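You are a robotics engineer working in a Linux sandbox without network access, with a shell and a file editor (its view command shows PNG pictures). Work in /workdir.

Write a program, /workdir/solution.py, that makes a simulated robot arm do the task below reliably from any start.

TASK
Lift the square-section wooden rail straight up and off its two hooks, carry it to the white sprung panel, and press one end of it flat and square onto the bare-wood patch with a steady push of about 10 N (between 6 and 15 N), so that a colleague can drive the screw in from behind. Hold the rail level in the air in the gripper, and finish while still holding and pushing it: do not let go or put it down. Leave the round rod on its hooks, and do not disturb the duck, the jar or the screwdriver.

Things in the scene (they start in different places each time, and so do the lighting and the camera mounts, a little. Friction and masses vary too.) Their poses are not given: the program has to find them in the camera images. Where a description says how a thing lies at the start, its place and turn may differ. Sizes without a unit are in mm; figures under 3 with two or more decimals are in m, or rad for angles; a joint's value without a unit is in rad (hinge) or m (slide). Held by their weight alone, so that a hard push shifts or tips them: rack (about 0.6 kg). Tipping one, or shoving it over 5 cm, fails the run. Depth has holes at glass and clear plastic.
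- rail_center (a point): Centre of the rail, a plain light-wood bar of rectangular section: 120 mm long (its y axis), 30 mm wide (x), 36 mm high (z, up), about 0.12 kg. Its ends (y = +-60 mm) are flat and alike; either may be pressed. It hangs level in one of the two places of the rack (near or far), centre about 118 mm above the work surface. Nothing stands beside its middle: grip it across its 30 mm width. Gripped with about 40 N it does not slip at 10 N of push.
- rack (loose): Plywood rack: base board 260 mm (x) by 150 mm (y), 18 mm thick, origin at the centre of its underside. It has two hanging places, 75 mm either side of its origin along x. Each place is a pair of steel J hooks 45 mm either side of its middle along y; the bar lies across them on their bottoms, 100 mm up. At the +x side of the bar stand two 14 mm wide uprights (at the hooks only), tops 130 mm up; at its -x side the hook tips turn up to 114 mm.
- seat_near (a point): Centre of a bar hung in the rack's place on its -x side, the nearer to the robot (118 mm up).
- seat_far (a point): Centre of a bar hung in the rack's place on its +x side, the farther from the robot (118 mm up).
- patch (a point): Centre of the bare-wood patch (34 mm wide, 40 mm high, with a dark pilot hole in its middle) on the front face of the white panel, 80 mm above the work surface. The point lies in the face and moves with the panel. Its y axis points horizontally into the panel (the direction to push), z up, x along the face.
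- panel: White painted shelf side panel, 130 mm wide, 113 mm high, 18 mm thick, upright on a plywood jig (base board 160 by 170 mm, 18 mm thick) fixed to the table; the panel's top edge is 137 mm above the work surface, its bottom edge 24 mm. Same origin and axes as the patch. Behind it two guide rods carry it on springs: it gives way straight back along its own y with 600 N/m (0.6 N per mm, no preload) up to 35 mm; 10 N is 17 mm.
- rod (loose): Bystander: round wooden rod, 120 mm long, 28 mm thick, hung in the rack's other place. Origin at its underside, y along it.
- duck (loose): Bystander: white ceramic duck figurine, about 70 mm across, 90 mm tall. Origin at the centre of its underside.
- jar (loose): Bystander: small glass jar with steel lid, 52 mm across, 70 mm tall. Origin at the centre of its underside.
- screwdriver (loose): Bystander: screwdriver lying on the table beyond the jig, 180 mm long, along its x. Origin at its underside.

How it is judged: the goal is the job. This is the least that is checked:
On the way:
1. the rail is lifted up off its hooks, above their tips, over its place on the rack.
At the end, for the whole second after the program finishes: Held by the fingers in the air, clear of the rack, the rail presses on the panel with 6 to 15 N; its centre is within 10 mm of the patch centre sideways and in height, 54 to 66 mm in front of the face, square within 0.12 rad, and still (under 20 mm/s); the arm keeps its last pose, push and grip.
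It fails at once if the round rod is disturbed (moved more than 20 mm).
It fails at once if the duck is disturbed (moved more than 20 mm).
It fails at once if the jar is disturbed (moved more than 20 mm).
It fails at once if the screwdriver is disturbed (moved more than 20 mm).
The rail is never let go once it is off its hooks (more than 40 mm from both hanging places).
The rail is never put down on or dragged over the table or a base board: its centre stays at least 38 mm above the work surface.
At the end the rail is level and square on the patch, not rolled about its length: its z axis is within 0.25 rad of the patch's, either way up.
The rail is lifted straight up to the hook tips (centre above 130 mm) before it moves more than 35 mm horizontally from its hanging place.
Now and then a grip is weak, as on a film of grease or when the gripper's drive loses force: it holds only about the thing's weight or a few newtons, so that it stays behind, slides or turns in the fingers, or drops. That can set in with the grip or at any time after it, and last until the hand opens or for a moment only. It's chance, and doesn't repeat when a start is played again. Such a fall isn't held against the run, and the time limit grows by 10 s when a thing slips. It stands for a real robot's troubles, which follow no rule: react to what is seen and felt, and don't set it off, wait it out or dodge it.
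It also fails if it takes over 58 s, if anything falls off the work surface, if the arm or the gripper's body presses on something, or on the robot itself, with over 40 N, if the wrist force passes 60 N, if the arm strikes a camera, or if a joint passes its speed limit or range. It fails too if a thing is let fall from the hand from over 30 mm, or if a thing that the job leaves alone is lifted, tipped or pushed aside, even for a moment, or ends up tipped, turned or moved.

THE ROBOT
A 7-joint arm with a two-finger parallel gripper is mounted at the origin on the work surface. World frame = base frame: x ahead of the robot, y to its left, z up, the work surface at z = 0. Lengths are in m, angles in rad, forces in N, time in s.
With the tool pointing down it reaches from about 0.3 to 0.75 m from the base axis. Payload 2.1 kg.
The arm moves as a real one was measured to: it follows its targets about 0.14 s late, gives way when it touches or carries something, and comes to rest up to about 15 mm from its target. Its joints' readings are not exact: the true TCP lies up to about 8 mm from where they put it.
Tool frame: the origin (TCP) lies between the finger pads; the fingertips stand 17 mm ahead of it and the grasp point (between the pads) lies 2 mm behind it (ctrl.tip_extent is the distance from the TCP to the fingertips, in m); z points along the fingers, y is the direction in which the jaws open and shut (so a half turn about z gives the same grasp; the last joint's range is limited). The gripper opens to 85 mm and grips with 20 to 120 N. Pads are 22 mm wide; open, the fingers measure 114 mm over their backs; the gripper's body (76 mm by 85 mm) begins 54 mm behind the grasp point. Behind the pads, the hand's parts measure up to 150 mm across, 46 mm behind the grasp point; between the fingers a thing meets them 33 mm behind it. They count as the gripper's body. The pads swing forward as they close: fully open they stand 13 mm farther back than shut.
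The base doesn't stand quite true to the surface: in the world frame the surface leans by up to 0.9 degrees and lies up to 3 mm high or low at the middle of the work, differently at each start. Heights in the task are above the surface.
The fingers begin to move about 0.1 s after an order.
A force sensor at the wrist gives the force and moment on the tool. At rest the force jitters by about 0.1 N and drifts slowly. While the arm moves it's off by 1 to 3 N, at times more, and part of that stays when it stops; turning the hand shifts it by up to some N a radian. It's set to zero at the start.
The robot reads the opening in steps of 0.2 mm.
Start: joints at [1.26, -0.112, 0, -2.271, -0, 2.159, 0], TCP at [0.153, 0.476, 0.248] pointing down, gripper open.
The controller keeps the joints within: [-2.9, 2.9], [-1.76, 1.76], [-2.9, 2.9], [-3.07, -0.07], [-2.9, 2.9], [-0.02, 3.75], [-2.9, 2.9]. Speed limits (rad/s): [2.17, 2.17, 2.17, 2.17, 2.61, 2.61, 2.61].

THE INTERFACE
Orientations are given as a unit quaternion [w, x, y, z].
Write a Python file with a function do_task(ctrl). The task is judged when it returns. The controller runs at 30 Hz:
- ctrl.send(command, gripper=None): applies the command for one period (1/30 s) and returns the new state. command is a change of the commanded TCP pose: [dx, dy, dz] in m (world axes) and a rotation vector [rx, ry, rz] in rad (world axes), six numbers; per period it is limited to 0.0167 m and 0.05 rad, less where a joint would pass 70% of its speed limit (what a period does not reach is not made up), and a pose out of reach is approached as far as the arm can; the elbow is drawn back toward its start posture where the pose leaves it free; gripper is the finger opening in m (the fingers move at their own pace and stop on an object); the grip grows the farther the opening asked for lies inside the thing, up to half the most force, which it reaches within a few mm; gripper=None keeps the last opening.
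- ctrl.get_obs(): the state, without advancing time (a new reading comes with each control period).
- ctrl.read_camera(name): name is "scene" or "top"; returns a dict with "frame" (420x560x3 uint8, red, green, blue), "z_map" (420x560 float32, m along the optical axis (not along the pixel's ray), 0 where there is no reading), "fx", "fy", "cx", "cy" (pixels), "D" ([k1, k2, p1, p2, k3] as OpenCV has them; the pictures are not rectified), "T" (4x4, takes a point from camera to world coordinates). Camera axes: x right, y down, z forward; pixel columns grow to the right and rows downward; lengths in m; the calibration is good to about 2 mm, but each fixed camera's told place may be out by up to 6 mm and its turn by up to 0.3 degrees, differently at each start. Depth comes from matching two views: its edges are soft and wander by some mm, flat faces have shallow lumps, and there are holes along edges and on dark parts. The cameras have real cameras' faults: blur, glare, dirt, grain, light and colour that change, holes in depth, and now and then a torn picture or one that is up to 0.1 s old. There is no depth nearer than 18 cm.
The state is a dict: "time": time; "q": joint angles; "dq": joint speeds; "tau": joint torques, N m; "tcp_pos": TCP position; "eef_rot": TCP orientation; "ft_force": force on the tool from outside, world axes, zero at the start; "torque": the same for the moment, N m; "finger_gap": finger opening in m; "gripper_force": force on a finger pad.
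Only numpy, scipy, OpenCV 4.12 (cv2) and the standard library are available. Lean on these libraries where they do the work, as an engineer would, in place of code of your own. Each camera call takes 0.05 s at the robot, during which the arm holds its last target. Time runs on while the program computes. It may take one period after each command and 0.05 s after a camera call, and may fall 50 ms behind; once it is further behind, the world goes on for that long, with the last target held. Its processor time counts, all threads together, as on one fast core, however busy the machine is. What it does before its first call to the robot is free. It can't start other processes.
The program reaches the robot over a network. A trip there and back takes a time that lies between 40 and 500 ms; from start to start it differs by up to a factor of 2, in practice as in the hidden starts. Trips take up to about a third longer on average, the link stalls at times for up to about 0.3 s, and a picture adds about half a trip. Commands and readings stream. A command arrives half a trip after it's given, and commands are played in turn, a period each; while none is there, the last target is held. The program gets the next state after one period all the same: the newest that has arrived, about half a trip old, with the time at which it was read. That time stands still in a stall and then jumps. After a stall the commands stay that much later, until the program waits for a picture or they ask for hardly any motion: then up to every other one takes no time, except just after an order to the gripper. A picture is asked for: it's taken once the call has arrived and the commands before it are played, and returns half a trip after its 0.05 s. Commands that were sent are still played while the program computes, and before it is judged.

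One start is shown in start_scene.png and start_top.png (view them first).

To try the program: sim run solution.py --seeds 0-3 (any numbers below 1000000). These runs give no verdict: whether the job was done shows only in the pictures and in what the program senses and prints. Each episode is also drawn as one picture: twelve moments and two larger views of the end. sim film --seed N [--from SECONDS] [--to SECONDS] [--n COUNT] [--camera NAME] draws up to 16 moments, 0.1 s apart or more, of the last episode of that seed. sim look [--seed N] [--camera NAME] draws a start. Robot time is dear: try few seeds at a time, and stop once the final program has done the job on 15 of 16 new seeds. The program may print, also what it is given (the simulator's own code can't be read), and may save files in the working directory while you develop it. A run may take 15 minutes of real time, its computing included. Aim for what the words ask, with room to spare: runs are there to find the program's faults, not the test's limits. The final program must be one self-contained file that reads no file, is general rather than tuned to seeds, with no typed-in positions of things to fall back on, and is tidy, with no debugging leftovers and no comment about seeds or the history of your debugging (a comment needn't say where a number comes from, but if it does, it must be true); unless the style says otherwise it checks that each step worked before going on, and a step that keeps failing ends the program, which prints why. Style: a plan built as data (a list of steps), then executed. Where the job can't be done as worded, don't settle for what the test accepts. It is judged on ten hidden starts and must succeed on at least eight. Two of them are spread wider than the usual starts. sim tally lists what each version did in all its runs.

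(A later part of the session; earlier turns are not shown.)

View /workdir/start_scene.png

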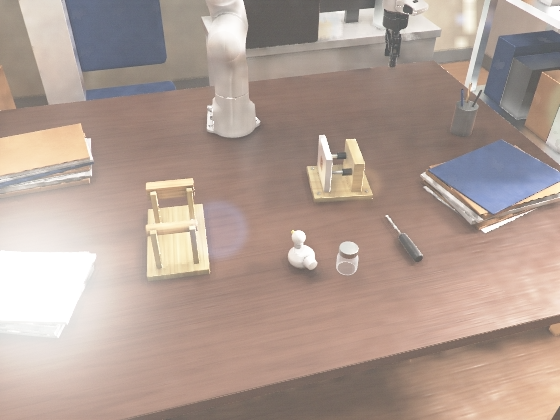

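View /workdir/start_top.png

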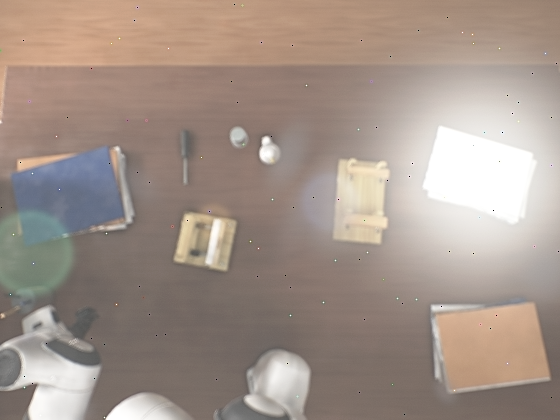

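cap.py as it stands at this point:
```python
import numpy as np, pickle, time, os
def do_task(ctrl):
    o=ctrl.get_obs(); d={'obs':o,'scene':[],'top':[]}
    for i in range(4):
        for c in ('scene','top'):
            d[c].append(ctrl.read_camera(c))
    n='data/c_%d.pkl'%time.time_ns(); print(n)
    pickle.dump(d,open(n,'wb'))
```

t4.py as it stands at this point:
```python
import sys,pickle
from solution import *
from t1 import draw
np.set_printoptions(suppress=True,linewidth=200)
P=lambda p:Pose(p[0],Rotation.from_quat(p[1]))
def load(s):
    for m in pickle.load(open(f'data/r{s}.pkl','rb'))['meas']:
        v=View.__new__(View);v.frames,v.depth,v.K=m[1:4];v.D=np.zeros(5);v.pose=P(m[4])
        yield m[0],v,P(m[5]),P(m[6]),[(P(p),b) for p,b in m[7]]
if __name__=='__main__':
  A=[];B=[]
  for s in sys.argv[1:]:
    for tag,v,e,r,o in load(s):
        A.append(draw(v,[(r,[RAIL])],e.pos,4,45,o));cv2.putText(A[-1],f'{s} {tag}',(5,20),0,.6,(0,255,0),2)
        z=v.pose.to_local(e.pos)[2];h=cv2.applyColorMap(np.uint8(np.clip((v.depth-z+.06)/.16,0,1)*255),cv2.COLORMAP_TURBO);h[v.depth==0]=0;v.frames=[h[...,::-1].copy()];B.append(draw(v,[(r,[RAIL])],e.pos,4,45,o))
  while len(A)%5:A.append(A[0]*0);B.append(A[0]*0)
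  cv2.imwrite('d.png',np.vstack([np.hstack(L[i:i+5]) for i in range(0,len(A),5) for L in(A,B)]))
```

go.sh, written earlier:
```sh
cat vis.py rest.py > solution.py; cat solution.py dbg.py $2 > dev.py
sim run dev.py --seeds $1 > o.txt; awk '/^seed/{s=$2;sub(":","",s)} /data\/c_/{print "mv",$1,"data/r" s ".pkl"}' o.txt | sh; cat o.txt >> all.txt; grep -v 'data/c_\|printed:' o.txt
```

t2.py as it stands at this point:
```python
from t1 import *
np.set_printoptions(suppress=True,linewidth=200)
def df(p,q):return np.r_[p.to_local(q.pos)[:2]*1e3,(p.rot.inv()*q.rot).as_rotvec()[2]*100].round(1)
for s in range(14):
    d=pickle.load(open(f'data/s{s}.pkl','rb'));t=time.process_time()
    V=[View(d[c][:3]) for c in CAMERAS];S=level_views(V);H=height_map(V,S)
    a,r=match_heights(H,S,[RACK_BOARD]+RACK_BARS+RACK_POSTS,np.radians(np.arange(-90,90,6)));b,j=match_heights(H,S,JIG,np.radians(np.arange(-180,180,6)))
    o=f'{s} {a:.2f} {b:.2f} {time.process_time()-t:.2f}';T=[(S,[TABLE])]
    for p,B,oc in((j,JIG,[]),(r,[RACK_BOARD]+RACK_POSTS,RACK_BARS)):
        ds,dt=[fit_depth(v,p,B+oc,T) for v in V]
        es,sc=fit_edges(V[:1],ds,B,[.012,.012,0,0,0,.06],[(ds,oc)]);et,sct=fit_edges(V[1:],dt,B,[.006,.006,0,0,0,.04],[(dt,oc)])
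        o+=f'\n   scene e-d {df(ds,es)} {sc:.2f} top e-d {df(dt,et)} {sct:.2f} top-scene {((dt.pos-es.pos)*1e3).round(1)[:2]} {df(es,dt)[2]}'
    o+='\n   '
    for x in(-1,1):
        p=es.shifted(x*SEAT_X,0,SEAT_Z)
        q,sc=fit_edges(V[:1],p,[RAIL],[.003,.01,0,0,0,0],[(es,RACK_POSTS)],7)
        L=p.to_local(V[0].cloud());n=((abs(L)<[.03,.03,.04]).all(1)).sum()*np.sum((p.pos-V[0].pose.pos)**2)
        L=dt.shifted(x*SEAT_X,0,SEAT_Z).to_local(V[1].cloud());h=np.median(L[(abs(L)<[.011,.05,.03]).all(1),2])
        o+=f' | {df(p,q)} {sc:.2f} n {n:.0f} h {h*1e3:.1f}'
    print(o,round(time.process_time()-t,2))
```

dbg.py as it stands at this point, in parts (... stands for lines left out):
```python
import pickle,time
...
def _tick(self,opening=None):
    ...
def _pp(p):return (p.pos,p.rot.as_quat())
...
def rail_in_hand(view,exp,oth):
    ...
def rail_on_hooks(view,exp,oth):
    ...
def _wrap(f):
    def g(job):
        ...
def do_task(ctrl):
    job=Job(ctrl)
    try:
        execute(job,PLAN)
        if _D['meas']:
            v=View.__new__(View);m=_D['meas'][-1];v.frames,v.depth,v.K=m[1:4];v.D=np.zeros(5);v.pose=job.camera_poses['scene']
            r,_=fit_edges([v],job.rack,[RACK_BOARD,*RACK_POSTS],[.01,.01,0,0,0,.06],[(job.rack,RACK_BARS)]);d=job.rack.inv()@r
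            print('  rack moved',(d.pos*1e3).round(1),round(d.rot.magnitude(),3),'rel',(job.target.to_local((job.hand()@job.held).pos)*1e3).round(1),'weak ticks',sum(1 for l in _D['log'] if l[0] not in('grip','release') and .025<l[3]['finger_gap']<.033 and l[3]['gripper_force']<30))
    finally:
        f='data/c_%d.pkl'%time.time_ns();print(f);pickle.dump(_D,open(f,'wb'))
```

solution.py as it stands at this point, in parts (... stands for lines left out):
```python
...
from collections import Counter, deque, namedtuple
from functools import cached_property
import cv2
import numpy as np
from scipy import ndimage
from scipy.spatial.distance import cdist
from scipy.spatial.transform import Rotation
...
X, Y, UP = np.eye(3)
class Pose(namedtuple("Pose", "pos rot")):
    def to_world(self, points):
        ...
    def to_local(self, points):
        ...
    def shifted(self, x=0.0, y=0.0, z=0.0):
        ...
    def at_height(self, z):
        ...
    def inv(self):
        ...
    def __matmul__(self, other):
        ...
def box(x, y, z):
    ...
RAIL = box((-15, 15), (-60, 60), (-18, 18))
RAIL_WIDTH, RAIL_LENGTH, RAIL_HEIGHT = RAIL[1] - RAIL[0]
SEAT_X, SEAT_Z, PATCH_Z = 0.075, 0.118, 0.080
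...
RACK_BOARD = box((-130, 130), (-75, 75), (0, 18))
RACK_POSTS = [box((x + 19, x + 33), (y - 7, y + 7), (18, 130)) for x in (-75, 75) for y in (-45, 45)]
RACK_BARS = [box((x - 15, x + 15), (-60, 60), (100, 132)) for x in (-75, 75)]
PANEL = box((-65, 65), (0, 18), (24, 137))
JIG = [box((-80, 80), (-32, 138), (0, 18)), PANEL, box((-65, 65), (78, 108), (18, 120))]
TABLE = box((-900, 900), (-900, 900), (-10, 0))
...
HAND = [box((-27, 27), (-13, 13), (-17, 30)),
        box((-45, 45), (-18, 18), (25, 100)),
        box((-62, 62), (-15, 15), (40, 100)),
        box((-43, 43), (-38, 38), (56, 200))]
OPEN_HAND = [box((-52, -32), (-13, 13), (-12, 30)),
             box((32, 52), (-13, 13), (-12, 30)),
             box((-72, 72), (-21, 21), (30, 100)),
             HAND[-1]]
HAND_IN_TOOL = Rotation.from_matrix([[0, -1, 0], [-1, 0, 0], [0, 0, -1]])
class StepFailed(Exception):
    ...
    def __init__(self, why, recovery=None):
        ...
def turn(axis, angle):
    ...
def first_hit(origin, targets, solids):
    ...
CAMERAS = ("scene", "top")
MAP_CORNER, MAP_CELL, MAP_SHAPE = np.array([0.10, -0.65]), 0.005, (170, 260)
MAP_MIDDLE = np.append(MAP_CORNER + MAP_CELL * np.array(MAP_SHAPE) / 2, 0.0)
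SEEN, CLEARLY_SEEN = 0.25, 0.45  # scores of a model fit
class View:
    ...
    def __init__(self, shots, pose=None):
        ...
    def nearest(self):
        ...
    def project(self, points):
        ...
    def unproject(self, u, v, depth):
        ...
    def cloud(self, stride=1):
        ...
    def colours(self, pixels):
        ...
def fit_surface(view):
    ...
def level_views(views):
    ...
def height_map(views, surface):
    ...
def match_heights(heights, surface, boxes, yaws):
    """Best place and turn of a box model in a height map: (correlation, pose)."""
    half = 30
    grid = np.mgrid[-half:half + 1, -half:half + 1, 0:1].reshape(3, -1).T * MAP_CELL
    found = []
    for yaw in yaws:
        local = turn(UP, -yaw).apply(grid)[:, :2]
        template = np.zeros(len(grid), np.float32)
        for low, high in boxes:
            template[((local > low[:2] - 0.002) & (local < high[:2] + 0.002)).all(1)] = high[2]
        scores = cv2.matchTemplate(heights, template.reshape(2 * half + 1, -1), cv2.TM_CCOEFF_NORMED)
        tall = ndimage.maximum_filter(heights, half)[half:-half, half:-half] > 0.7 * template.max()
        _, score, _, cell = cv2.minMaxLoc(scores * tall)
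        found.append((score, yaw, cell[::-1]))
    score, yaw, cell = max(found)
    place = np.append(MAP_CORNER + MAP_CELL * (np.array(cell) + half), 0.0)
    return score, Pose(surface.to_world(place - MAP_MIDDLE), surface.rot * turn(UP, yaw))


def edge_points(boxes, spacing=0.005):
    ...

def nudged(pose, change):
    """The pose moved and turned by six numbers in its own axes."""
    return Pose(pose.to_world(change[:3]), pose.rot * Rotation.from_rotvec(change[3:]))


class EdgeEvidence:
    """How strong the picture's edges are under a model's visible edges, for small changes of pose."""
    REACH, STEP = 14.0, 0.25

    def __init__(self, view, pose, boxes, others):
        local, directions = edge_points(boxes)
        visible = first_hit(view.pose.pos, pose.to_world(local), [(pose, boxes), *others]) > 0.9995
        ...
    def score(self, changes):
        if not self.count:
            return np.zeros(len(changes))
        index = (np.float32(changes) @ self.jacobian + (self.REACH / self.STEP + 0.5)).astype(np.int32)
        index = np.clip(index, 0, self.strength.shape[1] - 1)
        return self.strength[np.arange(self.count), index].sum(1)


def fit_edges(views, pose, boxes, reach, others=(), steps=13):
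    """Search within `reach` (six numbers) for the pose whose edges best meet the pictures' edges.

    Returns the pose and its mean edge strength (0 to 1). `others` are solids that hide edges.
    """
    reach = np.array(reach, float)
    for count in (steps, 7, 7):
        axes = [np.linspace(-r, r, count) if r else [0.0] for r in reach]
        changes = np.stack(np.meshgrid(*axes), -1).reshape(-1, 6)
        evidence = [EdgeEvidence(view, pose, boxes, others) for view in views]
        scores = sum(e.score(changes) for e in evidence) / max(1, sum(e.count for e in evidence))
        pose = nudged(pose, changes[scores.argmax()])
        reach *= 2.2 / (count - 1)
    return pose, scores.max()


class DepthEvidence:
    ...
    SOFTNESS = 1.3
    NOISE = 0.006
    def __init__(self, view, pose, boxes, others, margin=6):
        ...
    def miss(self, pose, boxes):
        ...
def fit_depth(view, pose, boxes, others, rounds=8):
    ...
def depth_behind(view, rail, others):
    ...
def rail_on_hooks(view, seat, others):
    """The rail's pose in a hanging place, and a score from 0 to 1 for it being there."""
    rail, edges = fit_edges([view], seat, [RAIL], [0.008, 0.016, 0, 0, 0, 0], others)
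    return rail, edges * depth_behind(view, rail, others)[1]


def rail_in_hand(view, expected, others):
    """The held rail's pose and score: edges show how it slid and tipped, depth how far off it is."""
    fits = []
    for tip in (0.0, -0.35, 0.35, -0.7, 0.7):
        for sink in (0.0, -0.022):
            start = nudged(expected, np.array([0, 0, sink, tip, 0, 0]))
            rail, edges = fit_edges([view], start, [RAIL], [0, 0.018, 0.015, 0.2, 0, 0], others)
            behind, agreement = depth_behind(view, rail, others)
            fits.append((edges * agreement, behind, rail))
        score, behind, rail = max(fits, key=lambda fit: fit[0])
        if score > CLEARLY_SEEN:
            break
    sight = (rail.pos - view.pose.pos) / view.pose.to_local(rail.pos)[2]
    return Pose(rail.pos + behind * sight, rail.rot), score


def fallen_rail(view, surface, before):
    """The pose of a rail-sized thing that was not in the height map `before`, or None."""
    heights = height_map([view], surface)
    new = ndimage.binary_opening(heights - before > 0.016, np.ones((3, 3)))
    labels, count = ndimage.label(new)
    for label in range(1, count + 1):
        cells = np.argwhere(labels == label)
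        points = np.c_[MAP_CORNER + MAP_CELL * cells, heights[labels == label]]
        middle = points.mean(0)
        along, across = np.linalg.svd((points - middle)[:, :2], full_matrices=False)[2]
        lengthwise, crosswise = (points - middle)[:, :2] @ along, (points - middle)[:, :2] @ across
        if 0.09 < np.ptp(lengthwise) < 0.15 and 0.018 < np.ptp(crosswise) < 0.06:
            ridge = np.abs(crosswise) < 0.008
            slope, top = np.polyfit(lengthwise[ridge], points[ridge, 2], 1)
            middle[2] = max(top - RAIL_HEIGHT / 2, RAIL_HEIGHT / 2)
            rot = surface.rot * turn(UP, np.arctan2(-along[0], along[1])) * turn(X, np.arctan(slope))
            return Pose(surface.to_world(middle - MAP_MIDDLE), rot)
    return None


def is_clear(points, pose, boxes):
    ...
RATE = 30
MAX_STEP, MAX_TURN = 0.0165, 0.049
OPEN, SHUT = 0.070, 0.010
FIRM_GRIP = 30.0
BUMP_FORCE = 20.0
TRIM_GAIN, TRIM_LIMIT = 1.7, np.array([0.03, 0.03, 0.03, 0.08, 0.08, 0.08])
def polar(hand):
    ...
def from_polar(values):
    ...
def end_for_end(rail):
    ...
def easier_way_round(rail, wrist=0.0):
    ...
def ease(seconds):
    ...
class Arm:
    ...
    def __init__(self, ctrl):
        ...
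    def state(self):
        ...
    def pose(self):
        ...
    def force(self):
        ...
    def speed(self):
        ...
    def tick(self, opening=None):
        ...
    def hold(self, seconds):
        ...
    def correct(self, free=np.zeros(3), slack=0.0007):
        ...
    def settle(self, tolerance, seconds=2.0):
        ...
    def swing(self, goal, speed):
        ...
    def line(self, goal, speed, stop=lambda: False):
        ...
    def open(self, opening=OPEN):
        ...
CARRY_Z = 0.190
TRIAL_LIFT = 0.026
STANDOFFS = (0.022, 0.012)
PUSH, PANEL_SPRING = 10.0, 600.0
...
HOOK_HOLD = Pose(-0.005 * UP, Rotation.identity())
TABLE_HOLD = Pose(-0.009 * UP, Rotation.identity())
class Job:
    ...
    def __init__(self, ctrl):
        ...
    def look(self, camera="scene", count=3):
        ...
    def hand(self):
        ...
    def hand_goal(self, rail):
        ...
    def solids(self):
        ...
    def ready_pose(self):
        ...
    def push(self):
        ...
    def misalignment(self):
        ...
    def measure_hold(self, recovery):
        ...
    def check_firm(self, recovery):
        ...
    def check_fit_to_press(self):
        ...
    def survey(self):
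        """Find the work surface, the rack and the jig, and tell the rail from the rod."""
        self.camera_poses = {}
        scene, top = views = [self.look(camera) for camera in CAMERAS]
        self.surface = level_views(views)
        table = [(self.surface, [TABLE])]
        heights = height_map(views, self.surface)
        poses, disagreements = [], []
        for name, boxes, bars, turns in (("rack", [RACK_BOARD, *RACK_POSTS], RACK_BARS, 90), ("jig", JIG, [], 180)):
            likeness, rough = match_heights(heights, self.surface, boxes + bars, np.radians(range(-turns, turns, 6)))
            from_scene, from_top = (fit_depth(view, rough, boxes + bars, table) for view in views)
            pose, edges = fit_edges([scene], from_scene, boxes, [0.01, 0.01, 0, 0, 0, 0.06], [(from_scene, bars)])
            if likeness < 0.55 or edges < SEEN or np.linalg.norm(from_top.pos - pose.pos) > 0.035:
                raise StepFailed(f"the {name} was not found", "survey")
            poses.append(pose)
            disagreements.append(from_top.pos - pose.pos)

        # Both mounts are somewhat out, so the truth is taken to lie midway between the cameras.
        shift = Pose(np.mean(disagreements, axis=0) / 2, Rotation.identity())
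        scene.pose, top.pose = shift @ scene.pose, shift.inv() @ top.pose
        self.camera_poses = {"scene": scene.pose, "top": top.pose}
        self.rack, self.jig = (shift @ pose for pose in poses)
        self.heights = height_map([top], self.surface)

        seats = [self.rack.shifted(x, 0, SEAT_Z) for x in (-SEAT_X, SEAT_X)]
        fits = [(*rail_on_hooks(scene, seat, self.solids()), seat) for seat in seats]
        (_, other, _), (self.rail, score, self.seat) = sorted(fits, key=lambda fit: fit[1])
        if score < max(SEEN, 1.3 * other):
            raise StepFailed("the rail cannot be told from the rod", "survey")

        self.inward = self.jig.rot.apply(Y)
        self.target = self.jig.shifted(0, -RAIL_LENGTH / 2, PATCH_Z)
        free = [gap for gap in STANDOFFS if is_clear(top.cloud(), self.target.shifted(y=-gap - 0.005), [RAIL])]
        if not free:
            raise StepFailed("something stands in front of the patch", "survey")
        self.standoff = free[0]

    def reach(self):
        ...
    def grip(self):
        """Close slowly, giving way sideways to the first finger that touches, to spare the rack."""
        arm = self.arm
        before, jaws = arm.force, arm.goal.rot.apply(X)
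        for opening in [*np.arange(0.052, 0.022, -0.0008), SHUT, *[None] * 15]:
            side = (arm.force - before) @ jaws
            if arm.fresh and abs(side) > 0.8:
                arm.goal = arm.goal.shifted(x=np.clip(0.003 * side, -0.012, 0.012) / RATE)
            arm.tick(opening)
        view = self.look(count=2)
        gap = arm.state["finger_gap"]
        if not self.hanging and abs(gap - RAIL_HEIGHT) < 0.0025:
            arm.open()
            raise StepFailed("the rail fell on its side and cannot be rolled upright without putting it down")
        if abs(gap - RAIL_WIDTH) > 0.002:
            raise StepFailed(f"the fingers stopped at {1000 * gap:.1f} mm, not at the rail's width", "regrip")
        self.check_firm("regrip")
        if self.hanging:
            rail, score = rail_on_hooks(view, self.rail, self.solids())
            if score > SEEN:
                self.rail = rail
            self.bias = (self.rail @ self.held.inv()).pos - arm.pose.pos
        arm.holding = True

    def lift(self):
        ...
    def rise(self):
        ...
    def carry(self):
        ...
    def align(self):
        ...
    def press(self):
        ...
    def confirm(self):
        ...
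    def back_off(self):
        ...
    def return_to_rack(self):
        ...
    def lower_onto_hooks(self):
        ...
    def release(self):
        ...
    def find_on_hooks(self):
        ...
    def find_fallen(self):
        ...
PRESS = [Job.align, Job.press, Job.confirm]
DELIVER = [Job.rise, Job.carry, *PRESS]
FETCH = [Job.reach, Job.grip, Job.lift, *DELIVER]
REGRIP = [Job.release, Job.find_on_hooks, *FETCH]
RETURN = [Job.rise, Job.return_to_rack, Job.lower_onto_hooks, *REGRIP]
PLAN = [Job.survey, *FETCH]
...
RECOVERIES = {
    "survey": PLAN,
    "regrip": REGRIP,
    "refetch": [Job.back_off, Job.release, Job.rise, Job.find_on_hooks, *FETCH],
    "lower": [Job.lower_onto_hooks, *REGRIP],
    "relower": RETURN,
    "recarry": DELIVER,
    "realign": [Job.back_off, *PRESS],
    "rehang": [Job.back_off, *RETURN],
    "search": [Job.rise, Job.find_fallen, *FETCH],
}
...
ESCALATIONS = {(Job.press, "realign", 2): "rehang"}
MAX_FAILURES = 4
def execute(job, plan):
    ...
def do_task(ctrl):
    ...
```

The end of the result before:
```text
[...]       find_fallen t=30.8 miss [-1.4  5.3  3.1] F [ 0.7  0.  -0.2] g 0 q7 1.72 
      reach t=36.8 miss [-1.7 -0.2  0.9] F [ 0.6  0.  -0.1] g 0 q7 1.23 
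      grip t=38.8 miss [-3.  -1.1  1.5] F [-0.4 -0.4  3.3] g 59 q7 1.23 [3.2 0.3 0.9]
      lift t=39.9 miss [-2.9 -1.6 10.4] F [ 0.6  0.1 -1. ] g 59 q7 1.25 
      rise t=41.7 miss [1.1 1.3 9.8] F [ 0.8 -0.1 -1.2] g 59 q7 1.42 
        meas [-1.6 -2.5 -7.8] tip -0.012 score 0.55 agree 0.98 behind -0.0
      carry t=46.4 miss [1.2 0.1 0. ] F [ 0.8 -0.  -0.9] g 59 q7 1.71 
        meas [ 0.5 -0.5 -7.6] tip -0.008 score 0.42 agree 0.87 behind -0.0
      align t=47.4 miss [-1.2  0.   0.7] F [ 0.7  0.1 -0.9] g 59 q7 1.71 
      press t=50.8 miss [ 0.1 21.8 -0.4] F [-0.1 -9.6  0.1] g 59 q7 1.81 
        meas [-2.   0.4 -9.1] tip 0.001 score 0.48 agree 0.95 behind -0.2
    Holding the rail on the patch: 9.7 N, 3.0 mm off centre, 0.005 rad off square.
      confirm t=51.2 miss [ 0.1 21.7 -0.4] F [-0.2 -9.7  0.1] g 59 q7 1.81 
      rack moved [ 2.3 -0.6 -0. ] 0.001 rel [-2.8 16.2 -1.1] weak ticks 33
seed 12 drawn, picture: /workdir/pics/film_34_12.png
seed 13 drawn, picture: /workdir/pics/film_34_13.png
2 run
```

```bash
cd /workdir; python3 - <<'E'
s=open('rest.py').read()
s=s.replace('        self.check_firm("regrip")\n','').replace("        arm.holding = True\n",'        self.check_firm("regrip")\n        arm.holding = True\n')
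open('rest.py','w').write(s)
E
sed -i 's/\.0301/.0298/;/FIRM_GRIP/d' inj_press.py
cat > inj_lift.py <<'E'

_st=[0];_t2=Arm.tick
def _tk(self,opening=None):
    if _st[0]==0 and _tag[0]=='lift':_st[0]=1;opening=.031;print('   INJECT')
    elif 0<_st[0]<20:
        _st[0]+=1
        if _st[0]==20:opening=SHUT
    _t2(self,opening)
Arm.tick=_tk
E
sh go.sh 14-15 inj_press.py; sh go.sh 0 inj_lift.py
```

```text
seed 14: ran (49.54 s, 0.7 s of it while the program computed)
  peaks (forces smoothed over 0.04 s; joint_speed as a share of its limit): {'wrist_N': 9.64, 'joint_speed': 0.41}
        hooks [ 0.5  0.  -0. ] score 0.50 agree 0.97 behind -1.5
        hooks [-9.8  1.8  0. ] score 0.05 agree 0.25 behind 9.4
      survey t=0.8 miss [ 0. -0. -0.] F [-0.  0. -0.] g 0 q7 -0.00 
      reach t=7.8 miss [ 0.6 -0.7 -1.2] F [-0.   0.2 -0.3] g 0 q7 0.49 
        hooks [ 4.1 -0.7 -0. ] score 0.38 agree 0.93 behind 1.4
      grip t=9.9 miss [ 1.4 -0.  -0.7] F [-0.3  0.1  0. ] g 59 q7 0.51 [ 5.8  1.  -0.7]
        meas [ 0.4  0.3 -3.8] tip -0.004 score 0.47 agree 0.94 behind -0.0
      lift t=11.2 miss [ 0.2 -0.7  1.6] F [-0.7 -0.2 -0.9] g 60 q7 0.53 
      rise t=12.1 miss [ 1.3 -1.6 -0.9] F [-0.1  0.2 -0.8] g 59 q7 0.53 
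        meas [-6.2  0.1 -5.3] tip 0.008 score 0.46 agree 0.99 behind -0.1
      carry t=17.2 miss [ 0.1 -0.  -0.1] F [-0.   0.2 -0.7] g 59 q7 1.87 
        meas [-5.   1.8 -4.1] tip -0.001 score 0.40 agree 0.95 behind 0.0
      align t=19.3 miss [-1.3  0.3  1.4] F [ 0.1  0.1 -1. ] g 59 q7 1.87 
       INJECT 12.982514351606369
      press t=19.9 miss [-0.6 -0.3  2. ] F [ 0.2  0.2 -0.9] g 13 q7 1.87 
    'press' failed: the grip has lost its force; going on with 'rehang'.
      back_off t=19.9 miss [-0.6 -0.3  2. ] F [ 0.2  0.2 -0.9] g 13 q7 1.87 
      rise t=21.4 miss [2.7 0.2 7.7] F [ 0.2  0.2 -1.1] g 13 q7 1.84 
        meas [-0.8  2.  -5.6] tip -0.001 score 0.51 agree 0.97 behind 0.0
      return_to_rack t=24.4 miss [1.9 0.2 0.3] F [-0.2  0.1 -1.1] g 13 q7 0.54 
      lower_onto_hooks t=28.7 miss [-0.3  0.  -8.5] F [-0.3  0.2  0.5] g 13 q7 0.52 
      release t=29.1 miss [-0.7 -0.  -8.6] F [-0.   0.2 -0. ] g 0 q7 0.52 
        hooks [ 1.8 -2.3  0. ] score 0.35 agree 0.93 behind 1.7
      find_on_hooks t=29.4 miss [-0.7 -0.  -8.6] F [ 0.   0.2 -0.1] g 0 q7 0.52 
      reach t=31.4 miss [ 0.6 -0.2  0.7] F [-0.1  0.1 -0.2] g 0 q7 0.52 
        hooks [-0.5  0.4 -0. ] score 0.35 agree 0.97 behind 2.6
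      grip t=33.5 miss [ 0.7 -0.2  0.6] F [-0.4  0.7  3.1] g 59 q7 0.52 [ 5.9  1.  -0.1]
        meas [-1.   0.8 -6.1] tip 0.003 score 0.49 agree 0.96 behind -0.0
      lift t=35.4 miss [-1.1  0.7  1.3] F [-0.2  0.1 -1. ] g 59 q7 0.53 
      rise t=36.3 miss [-0.5  0.9 -4. ] F [ 0.   0.2 -0.8] g 59 q7 0.53 
        meas [-6.9 -0.3 -4.9] tip 0.008 score 0.48 agree 0.99 behind -0.1
      carry t=41.5 miss [0.  0.2 0.2] F [ 0.1  0.3 -1.1] g 59 q7 1.88 
        meas [-4.4  1.3 -3.2] tip -0.018 score 0.37 agree 0.93 behind 0.1
      align t=44.0 miss [-1.3  0.2  3.3] F [ 0.1 -0.  -1. ] g 59 q7 1.83 
      press t=47.6 miss [ 3.7 23.8 -0.8] F [-2.7 -9.2  1.1] g 59 q7 1.89 
        meas [-6.9  2.7 -6.3] tip 0.011 score 0.42 agree 1.00 behind 0.0
    Holding the rail on the patch: 9.5 N, 2.8 mm off centre, 0.026 rad off square.
      confirm t=48.2 miss [ 3.6 23.7 -0.8] F [-2.7 -9.2  1.3] g 59 q7 1.89 
      rack moved [ 0.  -0.6  0. ] 0.003 rel [-1.6 16.7 -2.3] weak ticks 267
seed 15: ran (45.58 s, 0.71 s of it while the program computed)
  peaks (forces smoothed over 0.04 s; joint_speed as a share of its limit): {'wrist_N': 9.49, 'joint_speed': 0.29}
        hooks [ 0.4 -4.   0. ] score 0.60 agree 0.97 behind 1.5
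        hooks [-10.    5.7  -0. ] score 0.10 agree 0.45 behind 2.7
      survey t=0.9 miss [ 0. -0. -0.] F [ 0.  0. -0.] g 0 q7 0.00 
      reach t=9.2 miss [-4.   0.6  3.7] F [-0.3 -0.3  0.4] g 0 q7 1.80 
        hooks [ 5.1 -0.1  0. ] score 0.47 agree 1.00 behind -0.2
      grip t=11.6 miss [-5.9  2.2  3.3] F [-1.9  0.4  1.6] g 59 q7 1.80 [ 0.  -2.2  3.3]
        meas [-0.7 -0.4 -5.2] tip -0.013 score 0.46 agree 0.99 behind -0.0
      lift t=13.0 miss [ 2.  -0.5  2.6] F [-0.2 -0.4 -1.4] g 59 q7 1.80 
      rise t=13.9 miss [-2.9  0.3 -0.2] F [-0.1 -0.5 -1.3] g 59 q7 1.80 
        meas [-0.1 -0.5 -4.2] tip -0.001 score 0.49 agree 0.98 behind 0.0
      carry t=18.0 miss [-0.7 -0.2 -1.9] F [-0.2 -0.2 -1. ] g 59 q7 1.72 
        meas [ 4.2  1.  -3.8] tip 0.003 score 0.49 agree 1.00 behind 0.0
      align t=19.3 miss [-1.6  0.5  1. ] F [-0.3 -0.2 -1.2] g 59 q7 1.72 
       INJECT 13.999021053314209
      press t=19.9 miss [-0.6  0.7  1.9] F [-0.2 -0.3 -1.1] g 14 q7 1.72 
    'press' failed: the grip has lost its force; going on with 'rehang'.
      back_off t=19.9 miss [-0.6  0.7  1.9] F [-0.2 -0.3 -1.1] g 14 q7 1.72 
      rise t=21.5 miss [ 2.2 -0.   4.9] F [ 0.  -0.3 -1.3] g 14 q7 1.74 
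        meas [-0.9 -2.2 -7.2] tip 0.017 score 0.44 agree 0.95 behind 0.1
      return_to_rack t=23.9 miss [-0.3 -0.9 -1. ] F [-0.1 -0.3 -1.5] g 14 q7 1.83 
      lower_onto_hooks t=27.7 miss [ 0.7  0.6 -4.9] F [-1.2 -0.2  3. ] g 10 q7 1.85 
      release t=28.3 miss [ 0.2  0.7 -4.4] F [-0.3 -0.2  0.3] g 0 q7 1.85 
        hooks [1.3 1.3 0. ] score 0.48 agree 0.95 behind 1.3
      find_on_hooks t=28.7 miss [ 0.3  0.8 -4.3] F [-0.4 -0.3  0.4] g 0 q7 1.85 
      reach t=29.4 miss [0.7 1.4 0.8] F [-0.4 -0.4  0.3] g 0 q7 1.85 
        hooks [ 0.4 -0.4 -0. ] score 0.47 agree 0.98 behind 0.4
      grip t=31.5 miss [0.1 1.3 0.7] F [-1.  -0.1  3.2] g 59 q7 1.85 [ 0.4 -1.6  3.9]
        meas [-3.6 -1.6 -9. ] tip 0.026 score 0.44 agree 0.98 behind 0.2
      lift t=33.5 miss [ 1.  -0.1  0.2] F [-0.3 -0.2 -1.1] g 59 q7 1.82 
      rise t=34.4 miss [-1.2 -0.1 -4.1] F [-0.3 -0.3 -1.1] g 59 q7 1.82 
        meas [ 1.1  0.  -3.4] tip 0.026 score 0.47 agree 0.95 behind 0.1
      carry t=38.8 miss [-0.5 -0.7 -1.6] F [-0.4 -0.3 -0.9] g 59 q7 1.78 
        meas [ 3.9  1.9 -3.8] tip 0.030 score 0.44 agree 0.99 behind -0.0
      align t=40.1 miss [-1.8 -0.4  0.4] F [ 0.1 -0.3 -1.1] g 59 q7 1.79 
      press t=43.6 miss [ 2.5 22.7 -2. ] F [-1.3 -9.9  0.5] g 60 q7 1.89 
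        meas [ 3.7  2.4 -3. ] tip 0.026 score 0.45 agree 0.99 behind 0.0
    Holding the rail on the patch: 9.3 N, 1.4 mm off centre, 0.011 rad off square.
      confirm t=44.2 miss [ 2.  22.7 -0.3] F [-1.1 -9.6  0.2] g 60 q7 1.89 
      rack moved [ 0.7  0.2 -0. ] 0.0 rel [-0.4 15.4  1.4] weak ticks 238
seed 14 drawn, picture: /workdir/pics/film_36_14.png
seed 15 drawn, picture: /workdir/pics/film_36_15.png
2 run
seed 0: stopped at 68.00 s: out of time (68.0 s, 0.44 s of it while the program computed)
  peaks (forces smoothed over 0.04 s; joint_speed as a share of its limit): {'wrist_N': 5.49, 'joint_speed': 0.33}
        hooks [-10.    6.7   0. ] score 0.07 agree 0.31 behind 6.4
        hooks [ 0.4  5.7 -0. ] score 0.56 agree 0.99 behind 1.7
      survey t=0.8 miss [-0.  0.  0.] F [-0. -0. -0.] g 0 q7 -0.00 
      reach t=7.4 miss [ 0.7 -0.6 -1. ] F [ 0.2  0.  -0. ] g 0 q7 -1.71 
        hooks [-2.7  0.   0. ] score 0.53 agree 0.90 behind 1.2
      grip t=9.4 miss [ 1.1 -0.9 -0.3] F [0.2 0.  0. ] g 60 q7 -1.69 [ 3.6 -1.8 -0.3]
       INJECT
        meas [  2.2   1.6 -33.1] tip 0.000 score 0.53 agree 0.93 behind 0.1
      lift t=10.8 miss [-0.6 -0.2 -0.3] F [0.5 0.1 0.4] g 59 q7 -1.68 
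    'lift' failed: the rail has slid or turned in the fingers; going on with 'lower'.
      lower_onto_hooks t=10.8 miss [-0.6 -0.2 -0.3] F [0.5 0.1 0.4] g 59 q7 -1.68 
      release t=11.3 miss [ 0.7 -0.2  0.3] F [-0.1  0.1 -0.2] g 0 q7 -1.68 
        hooks [ 3.   5.7 -0. ] score 0.56 agree 0.95 behind 1.9
      find_on_hooks t=11.5 miss [ 0.7 -0.2  0.3] F [-0.1  0.  -0.2] g 0 q7 -1.68 
      reach t=13.3 miss [-0.7  0.6  1. ] F [-0.   0.1 -0. ] g 0 q7 -1.67 
        hooks [-1.7  0.   0. ] score 0.48 agree 0.85 behind 1.5
      grip t=15.3 miss [-1.5  1.   0.4] F [-0.2  0.  -0.2] g 49 q7 -1.67 [ 3.7 -1.5  0.1]
        meas [ 1.1 -0.6 -6.8] tip -0.063 score 0.53 agree 1.00 behind 0.0
      lift t=17.6 miss [-2.6  0.6 -2.4] F [-0.4  0.1 -1.7] g 47 q7 -1.67 
      rise t=18.5 miss [ 4.6 -2.2 -6.6] F [ 0.1 -0.1 -1.4] g 48 q7 -1.67 
        meas [-2.4 -1.5 -1. ] tip -0.072 score 0.55 agree 0.89 behind -0.1
      carry t=26.0 miss [-1.1 -0.2 -0.8] F [-0.5 -0.  -1. ] g 48 q7 -0.92 
        meas [ 29.7 -56.3 -46.5] tip 0.744 score 0.03 agree 0.00 behind 0.0
        meas [ 22.5 -44.9 -14.8] tip 0.479 score 0.02 agree 0.00 behind 0.0
      align t=26.9 miss [-1.4 -0.4  3.2] F [-0.4 -0.  -1.2] g 48 q7 -0.92 
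    'align' failed: the rail cannot be made out in the hand; going on with 'rehang'.
      back_off t=26.9 miss [-1.4 -0.4  3.2] F [-0.4 -0.  -1.2] g 48 q7 -0.92 
      rise t=28.4 miss [-1.1 -0.9  8.3] F [-0.5  0.1 -0.7] g 48 q7 -0.93 
        meas [ 2.5 -1.1 -7.3] tip -0.056 score 0.49 agree 1.00 behind 0.2
      return_to_rack t=33.9 miss [-3.  -0.9 -2.5] F [ 0.3  0.1 -1.2] g 48 q7 -1.66 
      lower_onto_hooks t=37.0 miss [-0.5 -0.  -5.1] F [-0.1  0.4  0.4] g 49 q7 -1.65 
      release t=37.4 miss [-0.8  0.3 -5.2] F [ 0.1 -0.   0.3] g 0 q7 -1.65 
        hooks [2.3 0.  0. ] score 0.48 agree 0.96 behind 3.2
      find_on_hooks t=37.7 miss [-0.8  0.3 -5.1] F [ 0.1 -0.   0.3] g 0 q7 -1.65 
      reach t=38.9 miss [-0.6  0.7  0. ] F [0.  0.1 0.1] g 0 q7 -1.65 
        hooks [-0.4 -0.  -0. ] score 0.47 agree 0.96 behind 1.2
      grip t=41.0 miss [-1.1  0.1 -0.1] F [0.  0.2 0.7] g 59 q7 -1.65 [ 3.  -1.6 -0. ]
        meas [ 0.5  0.6 -5.8] tip -0.030 score 0.49 agree 0.98 behind 0.0
      lift t=42.3 miss [-0.3  0.2  3.3] F [ 0.2  0.1 -1.4] g 59 q7 -1.66 
      rise t=43.2 miss [ 0.8 -0.8 -0.4] F [ 0.1  0.2 -1.4] g 59 q7 -1.66 
        meas [-3.   0.9 -0.7] tip -0.043 score 0.57 agree 0.99 behind 0.3
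      carry t=50.1 miss [-0.7  0.5 -2.3] F [-0.2  0.4 -1.4] g 59 q7 -0.94 
        meas [ 25.5 -56.5 -21.9] tip 0.496 score 0.01 agree 0.00 behind 0.0
        meas [ 15.4 -42.2 -15.8] tip 0.406 score 0.05 agree 0.00 behind 0.0
      align t=50.7 miss [-0.6  0.5 -0.1] F [-0.3  0.2 -1.3] g 59 q7 -0.94 
    'align' failed: the rail cannot be made out in the hand; going on with 'rehang'.
      back_off t=50.7 miss [-0.6  0.5 -0.1] F [-0.3  0.2 -1.3] g 59 q7 -0.94 
      rise t=52.3 miss [0.  0.3 5.5] F [-0.4  0.1 -1.5] g 59 q7 -0.95 
        meas [ 1.4 -0.3 -6.2] tip -0.019 score 0.46 agree 0.98 behind 0.2
      return_to_rack t=57.4 miss [-0.9 -1.7 -0.6] F [-0.2  0.2 -1.3] g 59 q7 -1.68 
      lower_onto_hooks t=61.6 miss [ 1.5 -0.3 -3.8] F [-0.3  0.2  0.2] g 60 q7 -1.67 
      release t=62.1 miss [ 1.2 -0.2 -3.8] F [0.1 0.4 0.1] g 0 q7 -1.67 
        hooks [-0.2 -0.4  0. ] score 0.46 agree 0.97 behind 2.9
      find_on_hooks t=62.4 miss [ 1.2 -0.2 -3.8] F [0.  0.3 0.2] g 0 q7 -1.67 
      reach t=63.2 miss [0.5 1.7 0. ] F [0.  0.3 0.3] g 0 q7 -1.67 
        hooks [-0.8  0.4  0. ] score 0.45 agree 0.92 behind 1.1
      grip t=65.2 miss [-0.2  0.7 -0.2] F [-0.1  0.1  0.9] g 59 q7 -1.67 [ 3.4 -1.5 -0.2]
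        meas [ 0.5 -0.2 -6.7] tip -0.008 score 0.44 agree 1.00 behind -0.0
      lift t=67.4 miss [ 0.1  0.2 -2.1] F [ 0.   0.5 -1.1] g 59 q7 -1.67 
      rise t=68.0 miss [ 2.9 -1.8  0.5] F [ 0.1 -0.2 -0.3] g 59 q7 -1.67 
seed 0 drawn, picture: /workdir/pics/film_37_0.png
1 run
```

View /workdir/pics/film_37_0.png

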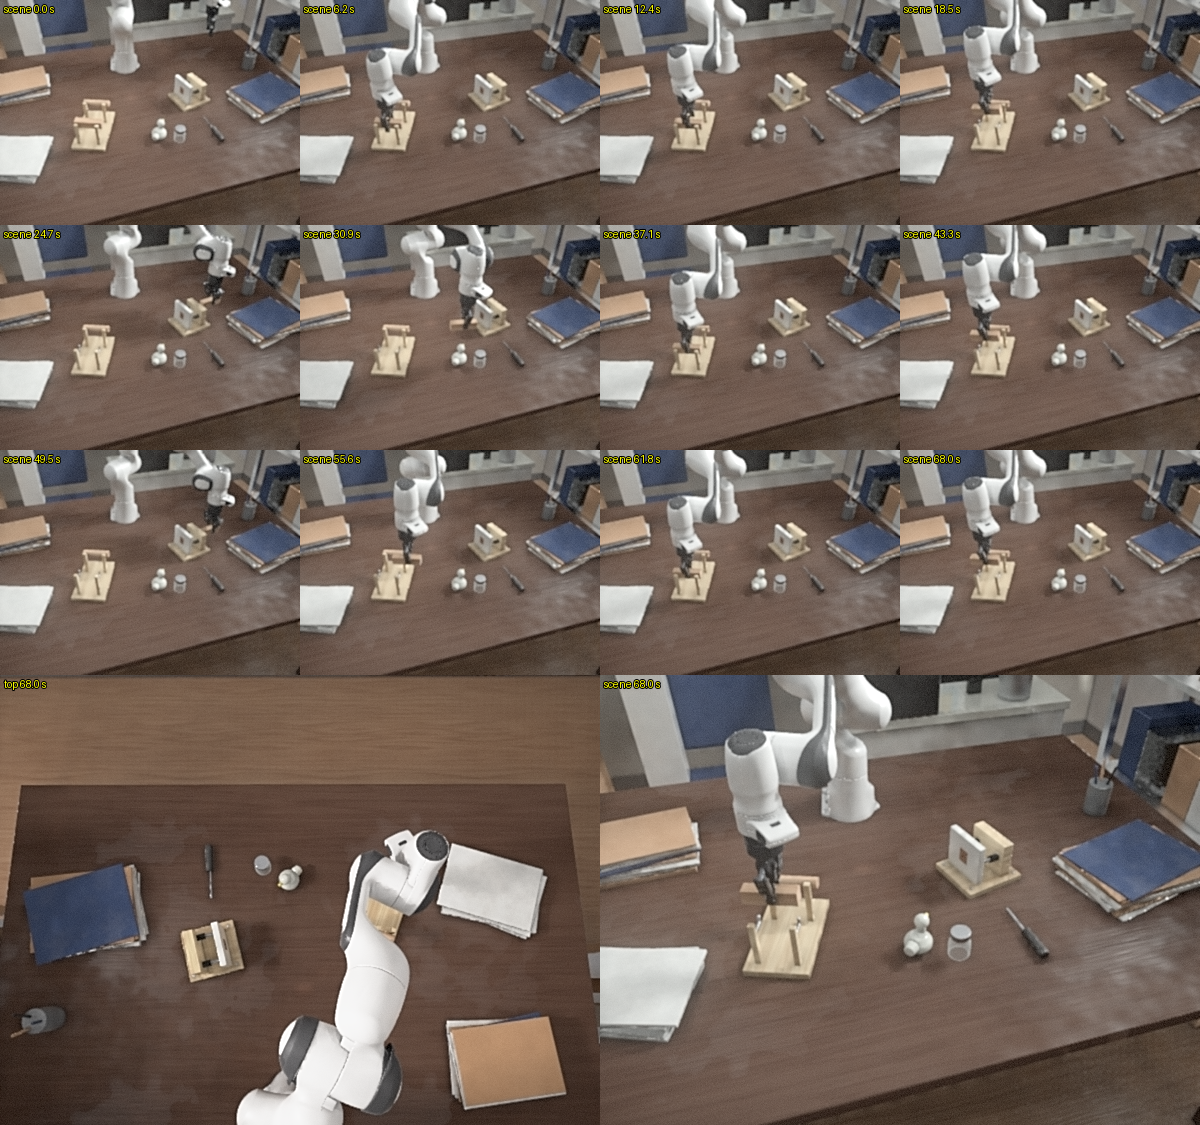

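```bash
cd /workdir; python3 - <<'E'
s=open('rest.py').read()
a=s.index("        table = [(self.surface, [TABLE])]\n");b=s.index("        # Both mounts")
s=s[:a]+'''        heights = height_map(views, self.surface)
        ahead = np.radians(range(-90, 90, 6))
        rack = locate(views, heights, self.surface, [RACK_BOARD, *RACK_POSTS], ahead, RACK_BARS)
        # In height the jig looks much the same from behind, so its edges decide which way it faces.
        jig = max((locate(views, heights, self.surface, JIG, yaws) for yaws in (ahead, ahead + np.pi)),
                  key=lambda sighting: sighting.score)
        for name, sighting in (("rack", rack), ("jig", jig)):
            if sighting.score < SEEN or np.linalg.norm(sighting.disagreement) > 0.035:
                raise StepFailed(f"the {name} was not found", "survey")

'''+s[b:]
s=s.replace("np.mean(disagreements, axis=0) / 2","(rack.disagreement + jig.disagreement) / 4").replace("(shift @ pose for pose in poses)","shift @ rack.pose, shift @ jig.pose")
s='''

Sighting = namedtuple("Sighting", "pose score disagreement")


def locate(views, heights, surface, boxes, yaws, rough_boxes=()):
    """Find a model on the surface in the scene camera, and see how far the top camera differs.

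    `rough_boxes` are parts known too loosely for their edges to be used.
    """
    guess = match_heights(heights, surface, [*boxes, *rough_boxes], yaws)
    from_scene, from_top = (fit_depth(view, guess, [*boxes, *rough_boxes], [(surface, [TABLE])]) for view in views)
    pose, score = fit_edges(views[0], from_scene, boxes, [0.01, 0.01, 0, 0, 0, 0.06], [(from_scene, rough_boxes)])
    return Sighting(pose, score, from_top.pos - pose.pos)
'''+s
s=s.replace("fit_edges([view],","fit_edges(view,")
open('rest.py','w').write(s)
s=open('vis.py').read()
s=s.replace("in a height map: (correlation, pose).","in a height map.").replace("    score, yaw, cell = max(found)","    _, yaw, cell = max(found)").replace("return score, Pose(surface","return Pose(surface")
s=s.replace("fit_edges(views, pose, boxes, reach, others=(), steps=13)","fit_edges(view, pose, boxes, reach, others)").replace("(steps, 7, 7)","(13, 7, 7)").replace("the pictures' edges","the picture's edges")
a=s.index("        evidence = [EdgeEv");b=s.index("        pose = nudged(pose, changes")
s=s[:a]+"        scores = EdgeEvidence(view, pose, boxes, others).score(changes)\n"+s[b:]
s=s.replace("index].sum(1)","index].mean(1)")
open('vis.py','w').write(s)
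E
sed -i 's/fit_edges(\[v\]/fit_edges(v/' dbg.py; cat vis.py rest.py > solution.py
sim run cap.py --seeds 14-39 > o.txt; awk '/^seed/{s=$2;sub(":","",s)} /data\/c_/{print "mv",$1,"data/s" s ".pkl"}' o.txt | sh
cat > t7.py <<'E'
from t4 import *
import solution as S
class C:
    def __init__(s,d,i):s.d=d;s.i=i
    def get_obs(s):return s.d['obs']
    def send(s,*a,**k):return s.d['obs']
    def read_camera(s,n):s.i+=1;return s.d[n][s.i%4]
L=[];l=S.locate;h=S.rail_on_hooks
def f(*a):r=l(*a);L.append(r.score);return r
def g(*a):r=h(*a);L.append(r[1]);return r
S.locate=f;S.rail_on_hooks=g;A=[]
for s in range(40):
    j=Job(C(pickle.load(open(f'data/s{s}.pkl','rb')),-1));L.clear()
    try:j.survey()
    except StepFailed as e:print(s,e,np.round(L,2));A.append(np.zeros((220,220,3),np.uint8));continue
    print(s,np.round(L,2),j.standoff,j.jig.pos[:2].round(2),j.jig.rot.as_rotvec()[2].round(2),j.rail.pos[:2].round(2),j.rack.rot.as_rotvec()[2].round(2),(j.seat.to_local(j.rail.pos)*1e3).round(1)[:2],polar(j.target)[3].round(2))
    A.append(draw(j.look(),[(j.jig,JIG)],j.jig.to_world(np.array([0,.04,.06])),2,55))
cv2.imwrite('d.png',np.vstack([np.hstack(A[i:i+8]) for i in range(0,40,8)]))
E
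python3 t7.py
```

View /workdir/d.png

```text
0 [0.56 0.51 0.37 0.08 0.56] 0.022 [0.44 0.21] 0.24 [ 0.61 -0.29] -0.37 [-0.4  5.3] -1.65
1 [0.51 0.5  0.29 0.11 0.55] 0.022 [0.53 0.17] -0.25 [ 0.59 -0.13] 0.62 [ 0.9 -5.7] -2.04
2 [0.6  0.52 0.35 0.16 0.48] 0.022 [0.58 0.23] 0.33 [ 0.66 -0.2 ] -0.21 [-0.4  1. ] -1.52
3 [0.51 0.5  0.31 0.08 0.61] 0.022 [0.57 0.22] -0.15 [ 0.6  -0.15] 0.15 [-1.2 -3.6] -2.01
4 [0.6  0.52 0.34 0.11 0.49] 0.022 [0.43 0.26] 0.33 [ 0.64 -0.26] 0.02 [-1.8  1.1] -1.67
5 [0.55 0.52 0.33 0.57 0.09] 0.022 [0.53 0.26] -0.07 [ 0.46 -0.22] -0.39 [-1.7 -1. ] -2.02
6 [0.55 0.49 0.29 0.56 0.12] 0.022 [0.52 0.24] -0.32 [ 0.43 -0.13] 0.04 [-0.2  1.3] -2.24
7 [0.57 0.49 0.29 0.1  0.55] 0.022 [0.35 0.32] 0.35 [ 0.64 -0.27] -0.36 [-0.4 -0.7] -1.83
8 [0.6  0.5  0.33 0.52 0.06] 0.022 [0.44 0.31] -0.18 [ 0.39 -0.25] -0.14 [-2.3 -0.6] -2.28
9 [0.56 0.53 0.31 0.54 0.1 ] 0.022 [0.41 0.16] -0.13 [ 0.41 -0.26] 0.17 [-0.1  5. ] -1.94
10 [0.53 0.52 0.31 0.09 0.58] 0.022 [0.45 0.23] -0.25 [ 0.56 -0.35] -0.67 [-0.4  5.3] -2.2
11 [0.53 0.52 0.34 0.61 0.12] 0.022 [0.49 0.14] 0.12 [ 0.52 -0.18] -0.53 [1.  5.7] -1.6
12 [0.52 0.53 0.36 0.11 0.41] 0.022 [0.34 0.34] -0.03 [ 0.5  -0.26] -0.2 [0.4 3.6] -2.3
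13 [0.57 0.51 0.33 0.08 0.54] 0.022 [0.43 0.16] 0.01 [ 0.64 -0.28] -0.11 [-1.2  5.3] -1.78
14 [0.53 0.48 0.26 0.49 0.06] 0.022 [0.52 0.12] -0.19 [ 0.46 -0.34] 0.39 [ 0.5 -0. ] -1.87
15 [0.55 0.5  0.3  0.6  0.09] 0.022 [0.47 0.13] -0.08 [ 0.41 -0.17] -0.64 [-0.5 -4.7] -1.81
16 [0.48 0.5  0.33 0.08 0.51] 0.022 [0.53 0.23] 0.11 [ 0.68 -0.07] 0.48 [1. 4.] -1.77
17 [0.59 0.46 0.33 0.56 0.06] 0.022 [0.52 0.3 ] 0.05 [ 0.41 -0.2 ] 0.06 [-0.5 -1.7] -1.95
18 [0.56 0.49 0.37 0.53 0.07] 0.022 [0.61 0.18] 0.16 [ 0.53 -0.21] -0.17 [2.3 1.3] -1.6
19 [0.56 0.48 0.32 0.59 0.05] 0.022 [0.42 0.31] -0.05 [ 0.48 -0.2 ] -0.36 [-1.3  3. ] -2.16
20 [0.56 0.47 0.35 0.48 0.09] 0.022 [0.49 0.12] 0.22 [ 0.46 -0.19] 0.27 [-0.8 -5.3] -1.48
21 [0.56 0.48 0.28 0.53 0.1 ] 0.022 [0.48 0.15] -0.2 [ 0.47 -0.15] -0.32 [-1.2  6.3] -1.96
22 [0.5  0.46 0.27 0.56 0.15] 0.022 [0.43 0.12] -0.07 [ 0.49 -0.17] 0.44 [-0.  5.] -1.78
23 [0.54 0.46 0.31 0.07 0.55] 0.022 [0.43 0.2 ] 0.02 [ 0.54 -0.3 ] -0.42 [0.2 0.4] -1.86
24 [0.61 0.51 0.32 0.07 0.47] 0.022 [0.36 0.3 ] -0.32 [ 0.51 -0.29] 0.06 [-1.3  5. ] -2.51
25 [0.52 0.5  0.29 0.12 0.52] 0.022 [0.59 0.16] 0.06 [ 0.63 -0.24] -0.1 [ 0.1 -3.4] -1.68
26 [0.56 0.48 0.3  0.5  0.14] 0.022 [0.53 0.14] 0.04 [ 0.48 -0.22] 0.52 [0.4 0.4] -1.69
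27 [0.53 0.43 0.3  0.1  0.46] 0.022 [0.59 0.31] 0.18 [ 0.62 -0.33] 0.12 [0.5 6.3] -1.77
28 [0.54 0.51 0.31 0.11 0.59] 0.022 [0.47 0.19] -0.24 [ 0.58 -0.28] -0.47 [0.2 3. ] -2.08
29 [0.6  0.46 0.31 0.04 0.49] 0.022 [0.53 0.28] 0.23 [ 0.63 -0.3 ] -0.09 [-1.3 -3.6] -1.73
30 [0.54 0.53 0.36 0.57 0.12] 0.022 [0.44 0.22] 0.08 [ 0.38 -0.23] -0.39 [-1.7  4.6] -1.85
31 [0.6  0.53 0.33 0.14 0.5 ] 0.022 [0.38 0.19] -0.15 [ 0.52 -0.26] -0.02 [-0.7 -2.7] -2.07
32 [0.58 0.51 0.31 0.52 0.08] 0.022 [0.63 0.22] -0.07 [ 0.51 -0.15] 0.04 [-1.3  5.3] -1.88
33 [0.56 0.48 0.36 0.08 0.51] 0.022 [0.44 0.13] 0.2 [ 0.6  -0.14] 0.1 [-1.2  1. ] -1.52
34 [0.66 0.49 0.33 0.59 0.15] 0.022 [0.45 0.18] 0.29 [ 0.4  -0.21] -0.09 [-1.   4.4] -1.53
35 [0.53 0.54 0.35 0.49 0.06] 0.022 [0.39 0.22] -0.34 [ 0.4  -0.33] 0.23 [ 2.2 -6.7] -2.32
36 [0.53 0.52 0.31 0.09 0.57] 0.022 [0.39 0.16] -0.24 [ 0.61 -0.34] -0.45 [-0.4 -4.1] -2.08
37 [0.5  0.5  0.3  0.07 0.58] 0.022 [0.33 0.33] -0.16 [ 0.63 -0.11] 0.27 [ 0.2 -4. ] -2.45
38 [0.5  0.5  0.33 0.46 0.07] 0.022 [0.42 0.28] -0.08 [ 0.35 -0.25] 0.35 [ 1.5 -6.7] -2.14
39 [0.63 0.47 0.3  0.53 0.09] 0.022 [0.5  0.16] 0.04 [ 0.46 -0.29] -0.07 [-1.3  4.6] -1.72
```

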